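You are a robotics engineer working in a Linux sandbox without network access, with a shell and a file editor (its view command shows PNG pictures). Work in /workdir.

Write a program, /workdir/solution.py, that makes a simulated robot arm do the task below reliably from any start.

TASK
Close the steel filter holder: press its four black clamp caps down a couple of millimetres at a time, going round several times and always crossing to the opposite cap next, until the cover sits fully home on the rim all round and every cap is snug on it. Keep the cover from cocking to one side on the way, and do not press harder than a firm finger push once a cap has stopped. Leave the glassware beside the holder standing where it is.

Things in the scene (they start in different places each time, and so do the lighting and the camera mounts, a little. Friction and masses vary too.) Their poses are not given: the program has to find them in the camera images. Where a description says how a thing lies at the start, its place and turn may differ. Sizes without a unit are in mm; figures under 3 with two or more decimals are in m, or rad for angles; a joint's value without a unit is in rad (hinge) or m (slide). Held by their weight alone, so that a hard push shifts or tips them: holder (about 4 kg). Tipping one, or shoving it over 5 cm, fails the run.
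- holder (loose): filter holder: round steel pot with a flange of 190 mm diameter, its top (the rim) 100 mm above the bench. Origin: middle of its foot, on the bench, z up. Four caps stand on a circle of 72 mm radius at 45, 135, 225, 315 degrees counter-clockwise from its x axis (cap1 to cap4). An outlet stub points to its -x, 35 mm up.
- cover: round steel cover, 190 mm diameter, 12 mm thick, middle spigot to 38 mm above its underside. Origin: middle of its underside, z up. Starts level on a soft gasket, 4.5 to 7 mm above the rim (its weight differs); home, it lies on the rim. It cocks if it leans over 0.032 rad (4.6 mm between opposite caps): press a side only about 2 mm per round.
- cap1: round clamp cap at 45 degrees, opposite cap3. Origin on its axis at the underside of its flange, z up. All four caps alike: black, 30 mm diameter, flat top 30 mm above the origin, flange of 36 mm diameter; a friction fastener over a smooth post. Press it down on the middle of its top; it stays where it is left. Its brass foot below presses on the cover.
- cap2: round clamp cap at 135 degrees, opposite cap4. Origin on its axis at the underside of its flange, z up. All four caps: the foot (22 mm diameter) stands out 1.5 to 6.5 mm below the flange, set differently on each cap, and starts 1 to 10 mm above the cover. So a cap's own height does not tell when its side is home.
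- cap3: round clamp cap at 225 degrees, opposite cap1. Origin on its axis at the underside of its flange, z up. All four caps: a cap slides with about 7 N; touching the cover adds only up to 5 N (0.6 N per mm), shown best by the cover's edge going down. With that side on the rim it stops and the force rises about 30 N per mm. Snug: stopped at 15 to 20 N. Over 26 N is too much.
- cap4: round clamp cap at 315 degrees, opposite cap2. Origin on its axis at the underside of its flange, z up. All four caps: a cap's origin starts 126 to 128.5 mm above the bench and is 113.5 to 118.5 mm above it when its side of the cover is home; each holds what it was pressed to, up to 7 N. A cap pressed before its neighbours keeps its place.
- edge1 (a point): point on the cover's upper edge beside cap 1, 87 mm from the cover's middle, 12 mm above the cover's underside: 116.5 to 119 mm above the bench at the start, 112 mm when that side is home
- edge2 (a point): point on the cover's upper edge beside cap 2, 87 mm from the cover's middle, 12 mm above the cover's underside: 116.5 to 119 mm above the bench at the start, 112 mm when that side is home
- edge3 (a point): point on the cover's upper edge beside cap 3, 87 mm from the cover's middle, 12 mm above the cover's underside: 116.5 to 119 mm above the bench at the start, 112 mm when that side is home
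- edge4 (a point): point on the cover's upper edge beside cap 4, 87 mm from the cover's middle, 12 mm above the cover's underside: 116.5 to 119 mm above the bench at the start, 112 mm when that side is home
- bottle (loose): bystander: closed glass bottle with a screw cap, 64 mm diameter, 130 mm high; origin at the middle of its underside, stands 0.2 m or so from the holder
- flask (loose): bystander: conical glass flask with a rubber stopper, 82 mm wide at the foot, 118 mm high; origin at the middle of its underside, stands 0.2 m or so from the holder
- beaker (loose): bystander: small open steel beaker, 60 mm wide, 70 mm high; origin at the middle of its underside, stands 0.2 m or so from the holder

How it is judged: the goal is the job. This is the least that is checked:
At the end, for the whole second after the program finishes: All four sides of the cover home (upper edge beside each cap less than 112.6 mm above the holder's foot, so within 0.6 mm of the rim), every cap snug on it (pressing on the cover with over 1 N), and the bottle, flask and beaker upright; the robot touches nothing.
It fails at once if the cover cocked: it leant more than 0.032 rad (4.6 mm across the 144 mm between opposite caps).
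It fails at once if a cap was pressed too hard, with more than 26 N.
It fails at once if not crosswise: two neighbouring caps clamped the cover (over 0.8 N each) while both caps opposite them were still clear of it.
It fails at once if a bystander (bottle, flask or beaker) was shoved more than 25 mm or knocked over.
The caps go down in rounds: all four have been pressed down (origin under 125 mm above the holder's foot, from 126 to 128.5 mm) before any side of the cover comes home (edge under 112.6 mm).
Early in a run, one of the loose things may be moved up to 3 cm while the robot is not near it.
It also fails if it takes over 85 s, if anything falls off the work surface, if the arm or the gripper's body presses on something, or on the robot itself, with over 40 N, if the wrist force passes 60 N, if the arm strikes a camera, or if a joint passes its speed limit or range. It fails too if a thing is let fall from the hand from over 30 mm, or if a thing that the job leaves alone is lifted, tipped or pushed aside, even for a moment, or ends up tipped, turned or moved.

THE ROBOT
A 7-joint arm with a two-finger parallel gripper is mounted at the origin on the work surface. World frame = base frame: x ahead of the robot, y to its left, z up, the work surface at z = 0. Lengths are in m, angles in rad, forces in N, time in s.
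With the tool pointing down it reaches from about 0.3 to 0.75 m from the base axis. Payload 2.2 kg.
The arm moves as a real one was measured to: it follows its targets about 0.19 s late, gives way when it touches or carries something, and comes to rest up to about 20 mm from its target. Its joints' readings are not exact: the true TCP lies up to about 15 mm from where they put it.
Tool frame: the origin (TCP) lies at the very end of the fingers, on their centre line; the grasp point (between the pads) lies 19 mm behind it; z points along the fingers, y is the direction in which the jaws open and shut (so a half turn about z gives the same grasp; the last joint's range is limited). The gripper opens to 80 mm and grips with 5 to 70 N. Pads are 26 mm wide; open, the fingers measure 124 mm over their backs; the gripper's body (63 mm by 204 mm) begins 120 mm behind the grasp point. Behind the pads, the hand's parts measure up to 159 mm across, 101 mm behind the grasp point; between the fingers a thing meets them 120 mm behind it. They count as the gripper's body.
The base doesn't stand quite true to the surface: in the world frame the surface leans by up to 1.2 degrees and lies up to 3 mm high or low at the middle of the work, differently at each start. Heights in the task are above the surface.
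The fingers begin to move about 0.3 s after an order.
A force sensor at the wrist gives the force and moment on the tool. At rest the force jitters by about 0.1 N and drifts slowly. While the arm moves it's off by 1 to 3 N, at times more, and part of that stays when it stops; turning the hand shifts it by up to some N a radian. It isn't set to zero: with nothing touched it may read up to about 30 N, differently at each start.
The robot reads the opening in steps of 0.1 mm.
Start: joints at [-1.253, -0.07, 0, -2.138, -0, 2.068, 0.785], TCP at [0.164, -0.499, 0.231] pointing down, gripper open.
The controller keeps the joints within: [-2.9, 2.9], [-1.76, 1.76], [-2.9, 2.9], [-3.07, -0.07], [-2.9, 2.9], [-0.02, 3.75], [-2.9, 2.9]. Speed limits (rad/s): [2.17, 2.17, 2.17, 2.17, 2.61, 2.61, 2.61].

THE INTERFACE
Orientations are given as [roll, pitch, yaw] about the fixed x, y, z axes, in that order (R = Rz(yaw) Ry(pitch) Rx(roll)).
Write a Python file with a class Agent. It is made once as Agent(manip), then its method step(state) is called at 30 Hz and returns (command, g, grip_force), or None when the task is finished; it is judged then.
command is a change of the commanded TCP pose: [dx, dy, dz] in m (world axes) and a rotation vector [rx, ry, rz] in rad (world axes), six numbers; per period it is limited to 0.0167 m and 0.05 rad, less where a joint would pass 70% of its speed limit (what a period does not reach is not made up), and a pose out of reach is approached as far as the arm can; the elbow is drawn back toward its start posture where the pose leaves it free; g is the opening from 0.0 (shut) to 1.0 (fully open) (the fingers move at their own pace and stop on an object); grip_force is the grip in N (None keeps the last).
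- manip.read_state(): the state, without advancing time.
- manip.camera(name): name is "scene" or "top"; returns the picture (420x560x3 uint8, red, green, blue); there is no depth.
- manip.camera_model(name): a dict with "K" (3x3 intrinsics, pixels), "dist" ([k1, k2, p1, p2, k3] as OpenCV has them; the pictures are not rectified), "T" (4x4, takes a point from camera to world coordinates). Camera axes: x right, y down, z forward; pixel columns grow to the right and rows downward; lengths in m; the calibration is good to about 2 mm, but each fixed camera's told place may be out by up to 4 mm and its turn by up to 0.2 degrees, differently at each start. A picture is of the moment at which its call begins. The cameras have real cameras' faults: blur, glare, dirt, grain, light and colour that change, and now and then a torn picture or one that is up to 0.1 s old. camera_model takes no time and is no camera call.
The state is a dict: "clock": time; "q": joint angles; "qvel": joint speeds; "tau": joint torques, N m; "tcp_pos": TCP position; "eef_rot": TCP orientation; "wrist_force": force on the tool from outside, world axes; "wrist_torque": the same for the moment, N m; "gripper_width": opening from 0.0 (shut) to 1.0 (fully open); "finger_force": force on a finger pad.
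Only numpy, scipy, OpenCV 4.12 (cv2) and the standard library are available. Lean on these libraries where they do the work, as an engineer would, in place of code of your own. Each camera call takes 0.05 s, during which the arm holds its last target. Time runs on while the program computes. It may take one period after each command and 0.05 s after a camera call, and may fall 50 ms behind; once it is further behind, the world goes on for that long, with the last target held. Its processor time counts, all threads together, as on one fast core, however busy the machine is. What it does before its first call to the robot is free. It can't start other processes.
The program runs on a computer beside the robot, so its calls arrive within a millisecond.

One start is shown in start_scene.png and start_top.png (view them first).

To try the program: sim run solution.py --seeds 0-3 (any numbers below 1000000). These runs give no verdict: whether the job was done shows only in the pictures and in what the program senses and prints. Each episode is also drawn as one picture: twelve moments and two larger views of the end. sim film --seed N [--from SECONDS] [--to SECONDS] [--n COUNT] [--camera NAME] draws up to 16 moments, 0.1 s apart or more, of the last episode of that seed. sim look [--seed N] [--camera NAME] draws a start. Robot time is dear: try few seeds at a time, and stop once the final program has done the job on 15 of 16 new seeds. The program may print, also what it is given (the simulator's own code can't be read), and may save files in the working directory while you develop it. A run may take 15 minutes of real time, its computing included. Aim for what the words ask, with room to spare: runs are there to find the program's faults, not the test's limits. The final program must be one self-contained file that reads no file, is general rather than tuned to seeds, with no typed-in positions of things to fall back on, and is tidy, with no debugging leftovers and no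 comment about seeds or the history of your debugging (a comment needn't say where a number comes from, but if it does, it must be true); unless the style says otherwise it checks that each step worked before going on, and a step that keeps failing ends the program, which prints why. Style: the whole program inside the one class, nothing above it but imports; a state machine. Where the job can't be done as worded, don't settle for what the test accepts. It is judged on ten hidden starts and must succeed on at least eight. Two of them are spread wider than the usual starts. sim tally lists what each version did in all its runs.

View /workdir/start_scene.png

View /workdir/start_top.png

```bash
cd /workdir; ls -la; sim --help; nproc; python3 -c "import scipy,cv2,numpy;print(scipy.__version__,cv2.__version__,numpy.__version__)"; python3 -c "import matplotlib"
```

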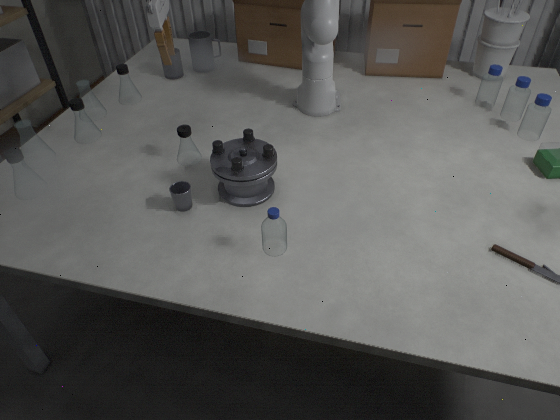

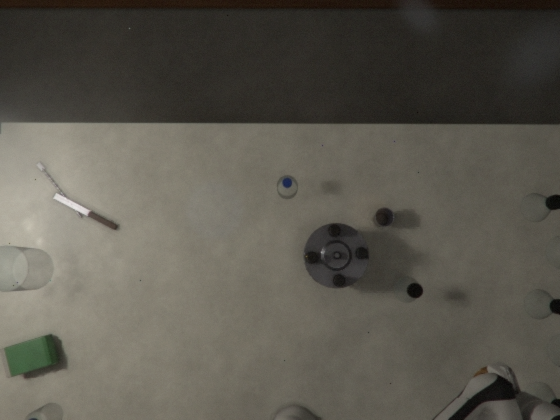

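```text
total 612
drwxr-xr-x  3 agent agent   4096 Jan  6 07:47 .
drwxr-xr-x 23 root  root    4096 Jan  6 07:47 ..
drwxr-xr-x  2 agent agent   4096 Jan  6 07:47 pics
-rw-r--r--  1 agent agent 320848 Jan  1  1970 start_scene.png
-rw-r--r--  1 agent agent 287420 Jan  1  1970 start_top.png
usage: sim [-h] {run,look,film,tally} ...

positional arguments:
  {run,look,film,tally}

options:
  -h, --help            show this help message and exit
4
1.16.1 4.12.0 2.3.5
Traceback (most recent call last):
  File "<string>", line 1, in <module>
    import matplotlib
ModuleNotFoundError: No module named 'matplotlib'
```

```bash
cd /workdir; for c in run look film tally; do sim $c --help; done; ls pics
cat > probe0.py <<'E'
import numpy as np, cv2, pickle, os, time
class Agent:
    def __init__(s,m):
        s.m=m; s.n=0
    def step(s,st):
        d={'st':st}
        for c in ('top','scene'):
            d[c]=[s.m.camera(c) for _ in range(5)]
            d[c+'_m']=s.m.camera_model(c)
        print(st, d['top_m'], d['scene_m'])
        os.makedirs('/workdir/data',exist_ok=True)
        pickle.dump(d,open('/workdir/data/%d.pkl'%(time.time()*1000),'wb'))
        return None
E
time sim run probe0.py --seeds 0-1; ls data pics
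```

```text
usage: sim run [-h] [--seeds SEEDS] [--film] program

positional arguments:
  program

options:
  -h, --help     show this help message and exit
  --seeds SEEDS
  --film
usage: sim look [-h] [--seed SEED] [--camera CAMERA]

options:
  -h, --help       show this help message and exit
  --seed SEED
  --camera CAMERA
usage: sim film [-h] [--seed SEED] [--from START] [--to STOP] [--n N]
                [--camera CAMERA]

options:
  -h, --help       show this help message and exit
  --seed SEED
  --from START
  --to STOP
  --n N
  --camera CAMERA
usage: sim tally [-h] [program]

positional arguments:
  program

options:
  -h, --help  show this help message and exit
seed 0: ran (1.8 s)
  peaks (forces smoothed over 0.04 s; joint_speed as a share of its limit): {'wrist_N': 0.05, 'joint_speed': 0.0}
  printed:
    {'clock': 0.0, 'q': array([-1.25300421e+00, -6.60109035e-02,  8.19150906e-06, -2.13740879e+00,
           -2.16842057e-08,  2.06802751e+00,  7.85008156e-01]), 'qvel': array([-9.50622211e-04,  2.91459333e-05, -9.27152334e-04, -4.08616811e-05,
            3.46673138e-04,  1.51078250e-03,  1.56686881e-04]), 'tau': array([-1.01655554e-01, -2.80708932e+01, -1.49188422e-01,  2.29676364e+01,
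            5.55009455e-01,  2.47162901e+00, -1.42074039e-03]), 'tcp_pos': array([ 0.16401952, -0.49861569,  0.22923356]), 'eef_rot': array([ 3.14159207,  0.00337038, -1.25300418]), 'wrist_force': array([ 3.06919204,  5.61014589, -9.37856864]), 'wrist_torque': array([ 0.17918935, -0.01695603,  0.04695724]), 'finger_force': 0.0, 'gripper_width': 0.99927950310559} {'K': array([[533.16666667,   0.        , 286.26666667],
           [  0.        , 533.16666667, 221.4       ],
           [  0.        ,   0.        ,   1.        ]]), 'dist': array([-0.0038,  0.    ,  0.    ,  0.    ,  0.    ]), 'T': array([[-0.00592247, -0.9942305 ,  0.10710104,  0.45314735],
           [-0.99993299,  0.00695342,  0.00925504, -0.00660408],
           [-0.00994636, -0.10703905, -0.99420507,  1.65130004],
           [ 0.        ,  0.        ,  0.        ,  1.        ]])} {'K': array([[428.39125,   0.     , 276.79625],
           [  0.     , 428.39125, 189.97875],
           [  0.     ,   0.     ,   1.     ]]), 'dist': array([0., 0., 0., 0., 0.]), 'T': array([[-0.26735826,  0.62994978, -0.72916584,  1.43307661],
           [ 0.96345123,  0.18792922, -0.190904  ,  0.2394229 ],
           [ 0.01677164, -0.75355549, -0.65717032,  0.83875095],
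           [ 0.        ,  0.        ,  0.        ,  1.        ]])}
seed 1: ran (1.8 s)
  peaks (forces smoothed over 0.04 s; joint_speed as a share of its limit): {'wrist_N': 0.06, 'joint_speed': 0.0}
  printed:
    {'clock': 0.0, 'q': array([-1.25299908e+00, -6.60194467e-02,  1.00707775e-06, -2.13741798e+00,
            1.39812869e-06,  2.06803983e+00,  7.84997863e-01]), 'qvel': array([-0.00061826,  0.00073132,  0.00148772,  0.00173732,  0.00078978,
            0.00086779,  0.00029782]), 'tau': array([ 4.45048069e-01, -2.82248593e+01,  4.30251399e-01,  2.29354841e+01,
            5.78778805e-01,  2.46172241e+00, -2.87560951e-03]), 'tcp_pos': array([ 0.16401913, -0.4986167 ,  0.22923486]), 'eef_rot': array([-3.14159149,  0.00335871, -1.2529966 ]), 'wrist_force': array([ 0.75564402, -5.55425562, -2.42394722]), 'wrist_torque': array([ 0.01241967, -0.00995755,  0.01256935]), 'finger_force': 0.0, 'gripper_width': 0.99927950310559} {'K': array([[533.16666667,   0.        , 286.26666667],
           [  0.        , 533.16666667, 221.4       ],
           [  0.        ,   0.        ,   1.        ]]), 'dist': array([-0.0038,  0.    ,  0.    ,  0.    ,  0.    ]), 'T': array([[-2.01792886e-02, -9.95039481e-01,  9.74126619e-02,
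             4.65255559e-01],
           [-9.99795375e-01,  2.02212054e-02, -5.57028708e-04,
             2.34303704e-02],
           [-1.41553589e-03, -9.74039693e-02, -9.95243921e-01,
             1.67395897e+00],
           [ 0.00000000e+00,  0.00000000e+00,  0.00000000e+00,
             1.00000000e+00]])} {'K': array([[428.39125,   0.     , 276.79625],
           [  0.     , 428.39125, 189.97875],
           [  0.     ,   0.     ,   1.     ]]), 'dist': array([0., 0., 0., 0., 0.]), 'T': array([[-0.23303488,  0.60977921, -0.75753816,  1.44778811],
           [ 0.97241994,  0.15389077, -0.17526294,  0.22761488],
           [ 0.00970643, -0.77748759, -0.62882338,  0.78332991],
           [ 0.        ,  0.        ,  0.        ,  1.        ]])}
2 run
data:
1799221734757.pkl
1799221734950.pkl

pics:

real	0m6.203s
user	0m0.019s
sys	0m0.007s
```

```bash
cd /workdir; for s in 2 3 4 5 6 7; do sim look --seed $s --camera top; sim look --seed $s --camera scene; done; ls . pics
```

```text
picture: /workdir/pics/look_1.png
picture: /workdir/pics/look_2.png
picture: /workdir/pics/look_3.png
picture: /workdir/pics/look_4.png
picture: /workdir/pics/look_5.png
picture: /workdir/pics/look_6.png
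picture: /workdir/pics/look_7.png
picture: /workdir/pics/look_8.png
picture: /workdir/pics/look_9.png
picture: /workdir/pics/look_10.png
picture: /workdir/pics/look_11.png
picture: /workdir/pics/look_12.png
.:
data
pics
probe0.py
start_scene.png
start_top.png

pics:
look_1.png
look_10.png
look_11.png
look_12.png
look_2.png
look_3.png
look_4.png
look_5.png
look_6.png
look_7.png
look_8.png
look_9.png
```

```bash
cd /workdir; python3 -c "
import cv2,numpy as np,pickle,glob
I=[cv2.imread('pics/look_%d.png'%i) for i in range(1,13)]
print(I[0].shape)
cv2.imwrite('m.png',np.vstack([np.hstack(I[0:6:2]),np.hstack(I[1:6:2]),np.hstack(I[6::2]),np.hstack(I[7::2])]))
d=pickle.load(open(sorted(glob.glob('data/*'))[0],'rb'))
a=np.median(d['top'],0)[200:310,280:400];b=np.median(d['scene'],0)[110:220,185:305]
o=np.hstack([a,b]);o=cv2.resize(np.clip(o*1.8,0,255).astype(np.uint8),None,fx=7,fy=7,interpolation=cv2.INTER_CUBIC)
cv2.imwrite('z.png',o[...,::-1])
"
```

View /workdir/m.png

View /workdir/z.png

```text
(420, 560, 3)
```

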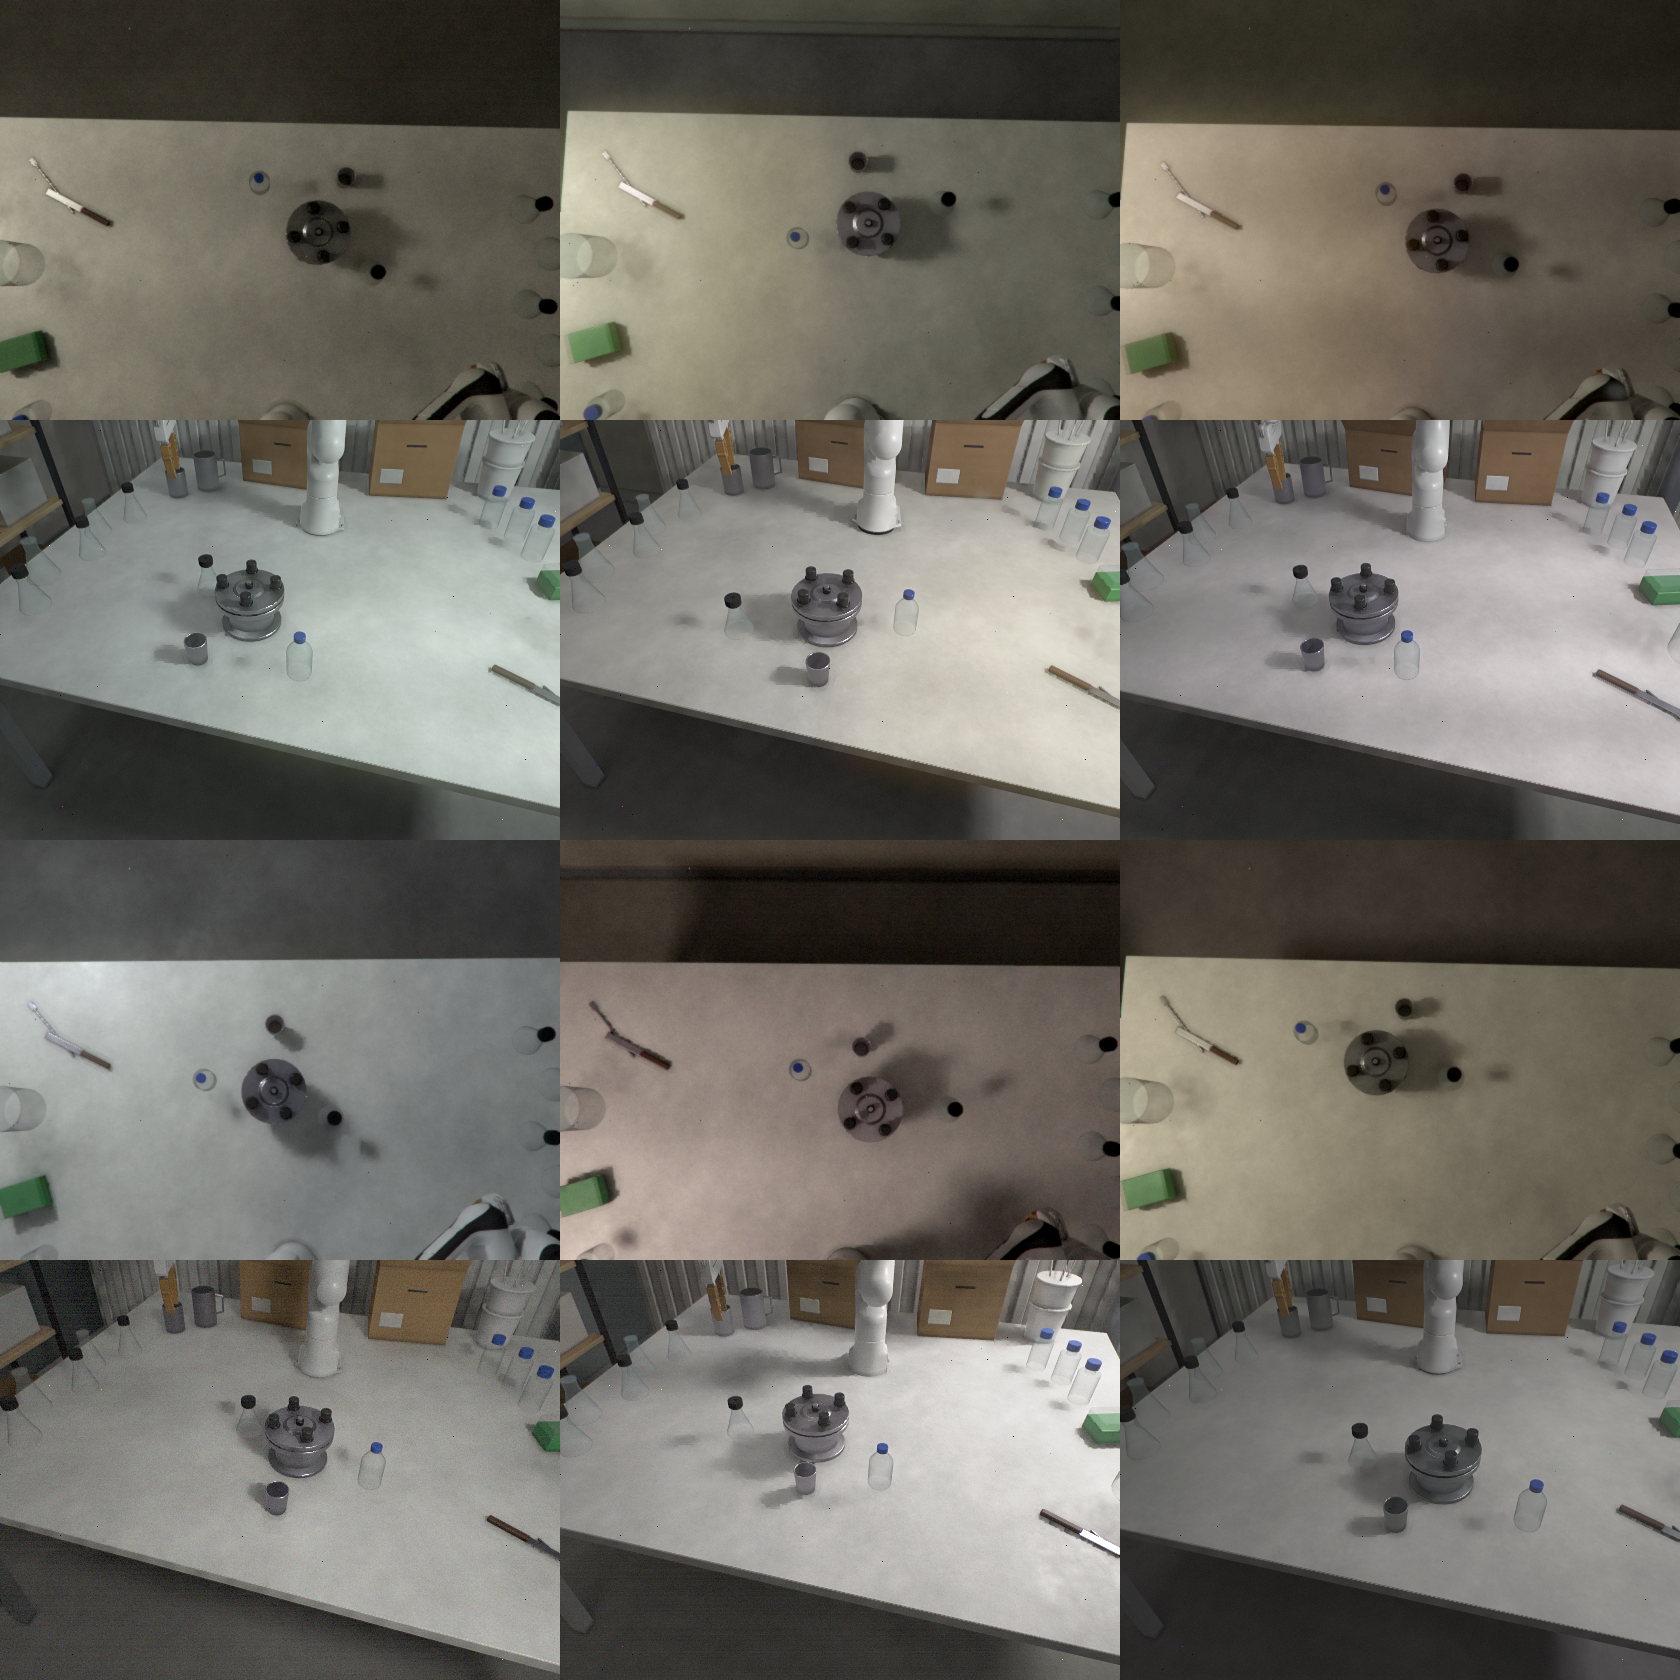

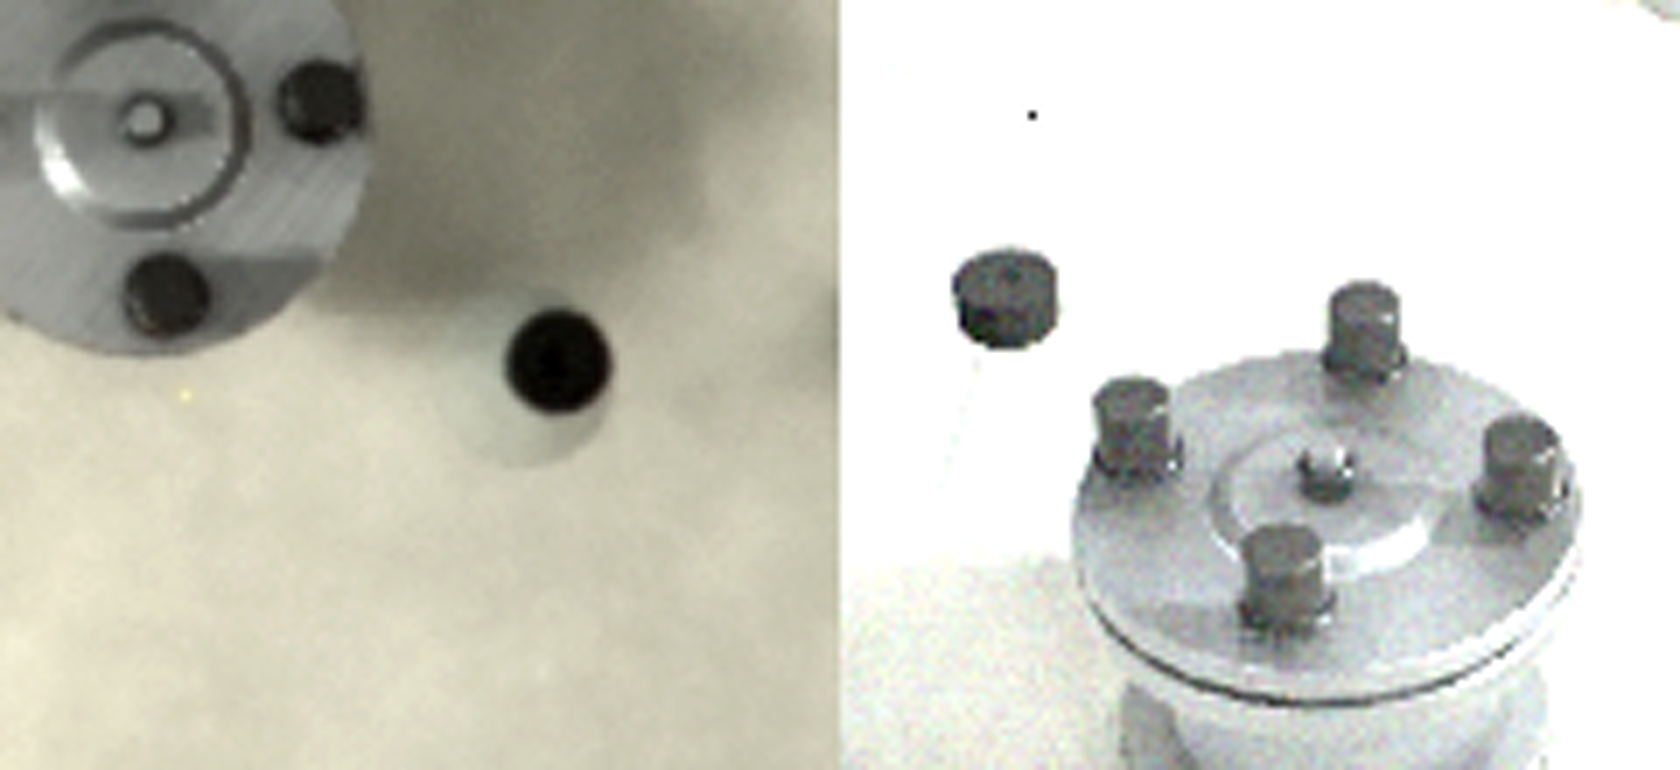

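```bash
cd /workdir; sed -i 's/^        print.*$//' probe0.py; sim run probe0.py --seeds 2-7 | grep seed
cat > vis.py <<'E'
import numpy as np, cv2
def project(cam,P):
    P=np.asarray(P,float); T=cam['T']; K=cam['K']
    c=(P-T[:3,3])@T[:3,:3]
    x=c[...,:2]/c[...,2:]
    r2=(x**2).sum(-1,keepdims=True)
    x=x*(1+cam['dist'][0]*r2+cam['dist'][1]*r2*r2)
    return x*[K[0,0],K[1,1]]+K[:2,2]
def gray(im): return np.log(np.asarray(im,np.float32).mean(-1)+8)
def find_top(img,cam):
    g=gray(img); res=.003
    xs=np.arange(.2,.9,res); ys=np.arange(-.55,.55,res)
    X,Y=np.meshgrid(xs,ys,indexing='ij')
    def plan(z):
        return cv2.remap(g,project(cam,np.dstack([X,Y,0*X+z])).astype(np.float32),None,cv2.INTER_LINEAR,borderMode=cv2.BORDER_REPLICATE)
    def kern(a,b,c,d):
        n=int(d/res)+1; r=np.hypot(*np.mgrid[-n:n+1,-n:n+1])*res
        i=(r>=a)&(r<b); o=(r>=c)&(r<d)
        return (o/o.sum()-i/i.sum()).astype(np.float32)
    disc=cv2.filter2D(plan(.115),-1,kern(.086,.094,.097,.105))
    blob=cv2.filter2D(plan(.150),-1,kern(0,.014,.018,.025))
    best=(-9,)
    for th in np.radians(np.arange(0,90,2.)):
        s=np.min([np.roll(blob,(-int(round(.072*np.cos(a)/res)),-int(round(.072*np.sin(a)/res))),(0,1)) for a in th+np.arange(4)*np.pi/2],0)
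        s=np.minimum(s,disc)+.5*(s+disc)
        i=np.unravel_index(s.argmax(),s.shape)
        if s[i]>best[0]: best=(s[i],xs[i[0]],ys[i[1]],th)
    return best
E
cat > t1.py <<'E'
from vis import *
import pickle,glob,time
rows=[]
for f in sorted(glob.glob('data/1*.pkl')):
    d=pickle.load(open(f,'rb')); t=time.time()
    b=find_top(np.median(d['top'],0),d['top_m']);print(np.round(b,3),time.time()-t)
    o=[]
    for c in('top','scene'):
        cam=d[c+'_m'];u=project(cam,[b[1],b[2],.11]).astype(int)
        im=np.median(d[c],0)[u[1]-45:u[1]+45,u[0]-45:u[0]+45]
        im=cv2.resize(np.clip(im/np.percentile(im,99)*255,0,255).astype(np.uint8),None,fx=5,fy=5,interpolation=cv2.INTER_NEAREST)
        a=b[3]+np.arange(4)*np.pi/2;e=np.linspace(0,6.28,40)
        P=np.vstack([np.c_[b[1]+.072*np.cos(a),b[2]+.072*np.sin(a),0*a+.157],np.c_[b[1]+.095*np.cos(e),b[2]+.095*np.sin(e),0*e+.118]])
        for p in (project(cam,P)-u+45.5)*5: cv2.circle(im,tuple(p.astype(int)),1,(255,0,0),-1)
        o.append(im)
    rows.append(np.hstack(o))
cv2.imwrite('z.png',np.hstack([np.vstack(rows[:4]),np.vstack(rows[4:8])])[...,::-1])
E
python3 t1.py
```

View /workdir/z.png

```text
seed 2: ran (1.8 s)
seed 3: ran (1.8 s)
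seed 4: ran (1.8 s)
seed 5: ran (1.8 s)
seed 6: ran (1.8 s)
seed 7: ran (1.8 s)
[ 0.571  0.629 -0.028  0.   ] 0.08155298233032227
[0.798 0.485 0.254 1.396] 0.07672405242919922
[ 0.799  0.593 -0.031  0.908] 0.06919384002685547
[ 0.999  0.566 -0.064  0.209] 0.06290912628173828
[1.007 0.521 0.047 0.524] 0.06779623031616211
[ 1.427  0.59  -0.085  0.209] 0.07027697563171387
[ 0.939  0.488 -0.067  0.628] 0.06417608261108398
[1.128 0.608 0.116 0.419] 0.07166743278503418
```

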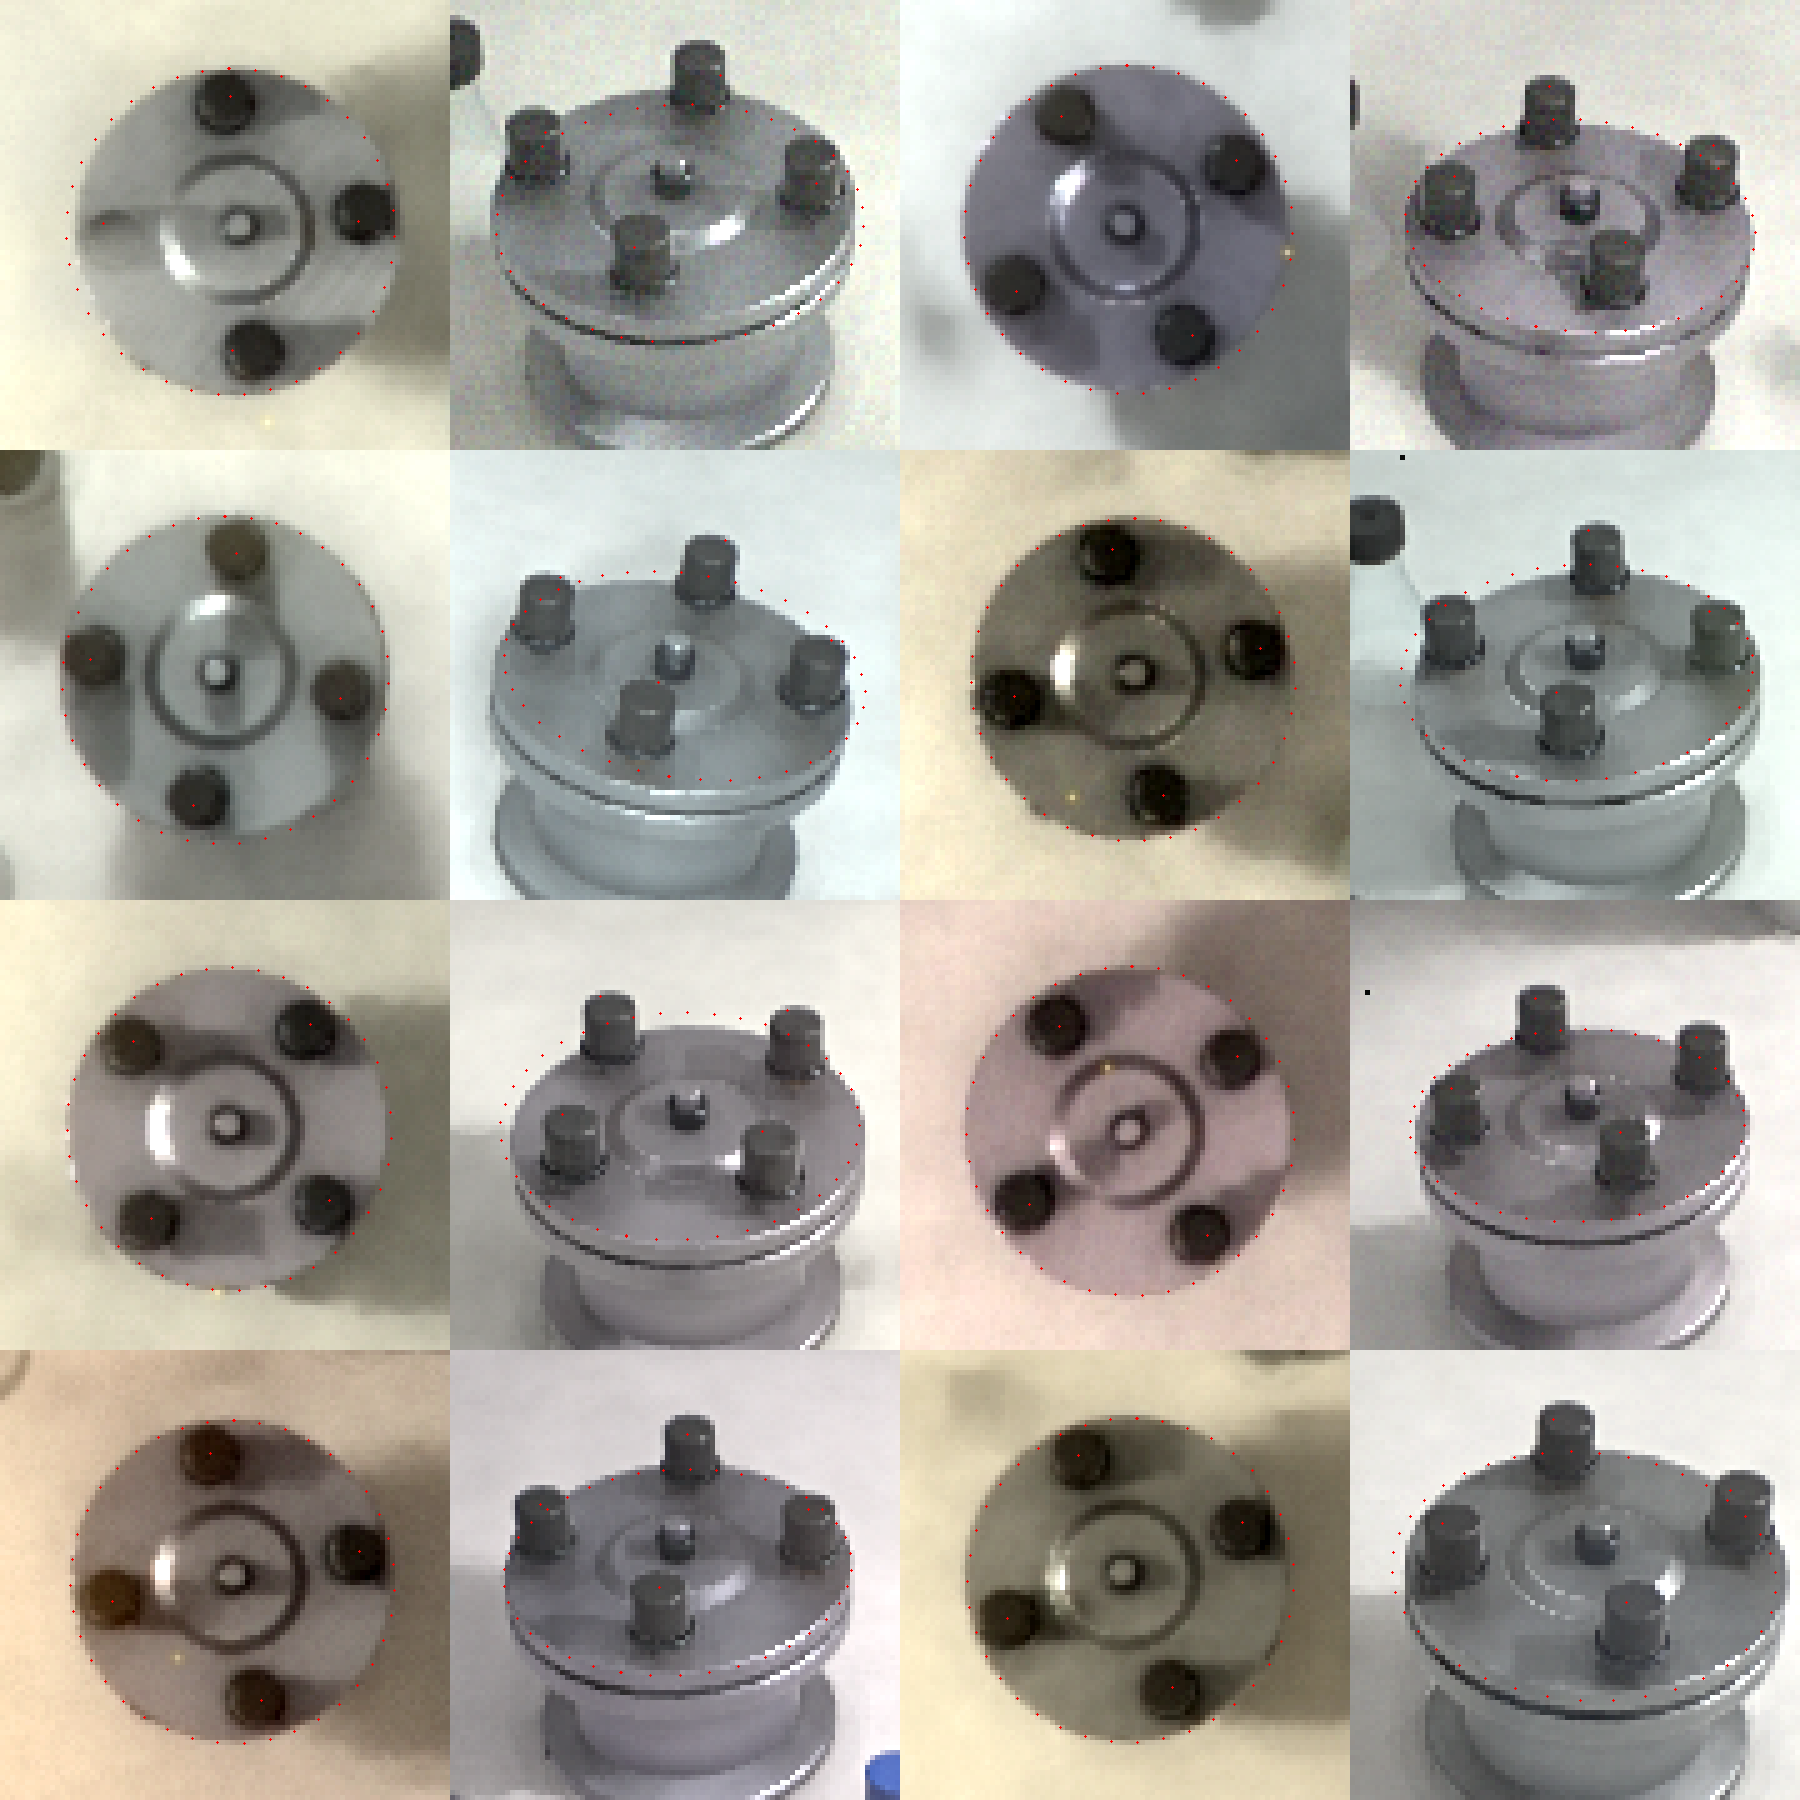

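```bash
cd /workdir; cat > pbase.txt <<'E'
import numpy as np, cv2, pickle, os, time
from scipy.spatial.transform import Rotation as R
E
sed 1d vis.py >> pbase.txt
cat >> pbase.txt <<'E'
class Base:
    def __init__(s,m):
        s.m=m; s.log=[]; s.pics=[]; s.gen=s.run(); s.g=0.; s.tag=''
        s.cams={c:m.camera_model(c) for c in('top','scene')}
    def snap(s,c,n=1,tag=''):
        o=[]
        for _ in range(n):
            st=s.m.read_state(); o.append(s.m.camera(c)); s.pics.append((c,tag,st,o[-1]))
        return np.median(o,0)
    def step(s,st):
        s.st=st
        if not s.log:
            s.cmd=np.array(st['tcp_pos']); s.rot=R.from_euler('xyz',st['eef_rot'])
        try: p,r=next(s.gen)
        except StopIteration:
            pickle.dump(dict(log=s.log,pics=s.pics,cams=s.cams,b=s.b),open('/workdir/data/%s_%d.pkl'%(s.name,time.time()),'wb')); return None
        d=np.r_[p-s.cmd,(r*s.rot.inv()).as_rotvec()]; s.cmd=np.array(p); s.rot=r
        s.log.append(dict(st,cmd=s.cmd.copy(),tag=s.tag))
        return d,s.g,40.
    def go(s,p,T,r=None):
        p0=s.cmd.copy(); r0=s.rot; w=np.zeros(3) if r is None else (r*r0.inv()).as_rotvec(); n=int(T*30)
        for i in range(1,n+1):
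            u=.5-.5*np.cos(np.pi*i/n)
            yield p0+u*(np.array(p)-p0),R.from_rotvec(w*u)*r0
    def wait(s,T):
        for i in range(int(T*30)): yield s.cmd,s.rot
E
cp pbase.txt probe1.py; cat >> probe1.py <<'E'
class Agent(Base):
    name='p1'
    def run(s):
        s.b=b=find_top(s.snap('top',3),s.cams['top']); s.snap('scene',3,'start')
        c=np.array(b[1:3]); a=b[3]+np.array([0,2,1,3])*np.pi/2
        caps=c+.072*np.c_[np.cos(a),np.sin(a)]
        s.tag='fly'
        yield from s.go([*c,.22],2.5,R.from_euler('xyz',[np.pi,0,0]))
        yield from s.wait(1.5)
        s.snap('top',2,'mid');s.snap('scene',3,'mid')
        for rnd in range(2):
          for k in range(4):
            s.tag='move'
            yield from s.go([*caps[k],.195],.9)
            yield from s.wait(.7)
            s.snap('scene',3,'hover')
            s.tag='down'
            z=None;f0=s.st['wrist_force'][2]
            for i in range(300):
                f=s.st['wrist_force'][2]-f0
                if z is None and f>4.5: z=s.st['tcp_pos'][2]
                if f>16 or (z is not None and s.st['tcp_pos'][2]<z-.002): break
                yield s.cmd-[0,0,(.012 if s.st['tcp_pos'][2]<.178 else .03)/30],s.rot
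            s.tag='hold'
            yield from s.wait(.5)
            s.snap('scene',3,'press')
            s.tag='up'
            yield from s.go([*caps[k],.195],.5)
E
sim run probe1.py --seeds 2; ls data pics
```

```text
seed 2: ran (55.18 s)
  peaks (forces smoothed over 0.04 s; joint_speed as a share of its limit): {'wrist_N': 8.66, 'joint_speed': 0.4}
seed 2 drawn, picture: /workdir/pics/film_9_2.png
1 run
data:
1799221734757.pkl
1799221734950.pkl
1799221837338.pkl
1799221837565.pkl
1799221838101.pkl
1799221838466.pkl
1799221842330.pkl
1799221842542.pkl
p1_1799221927.pkl

pics:
film_9_2.png
look_1.png
look_10.png
look_11.png
look_12.png
look_2.png
look_3.png
look_4.png
look_5.png
look_6.png
look_7.png
look_8.png
look_9.png
```

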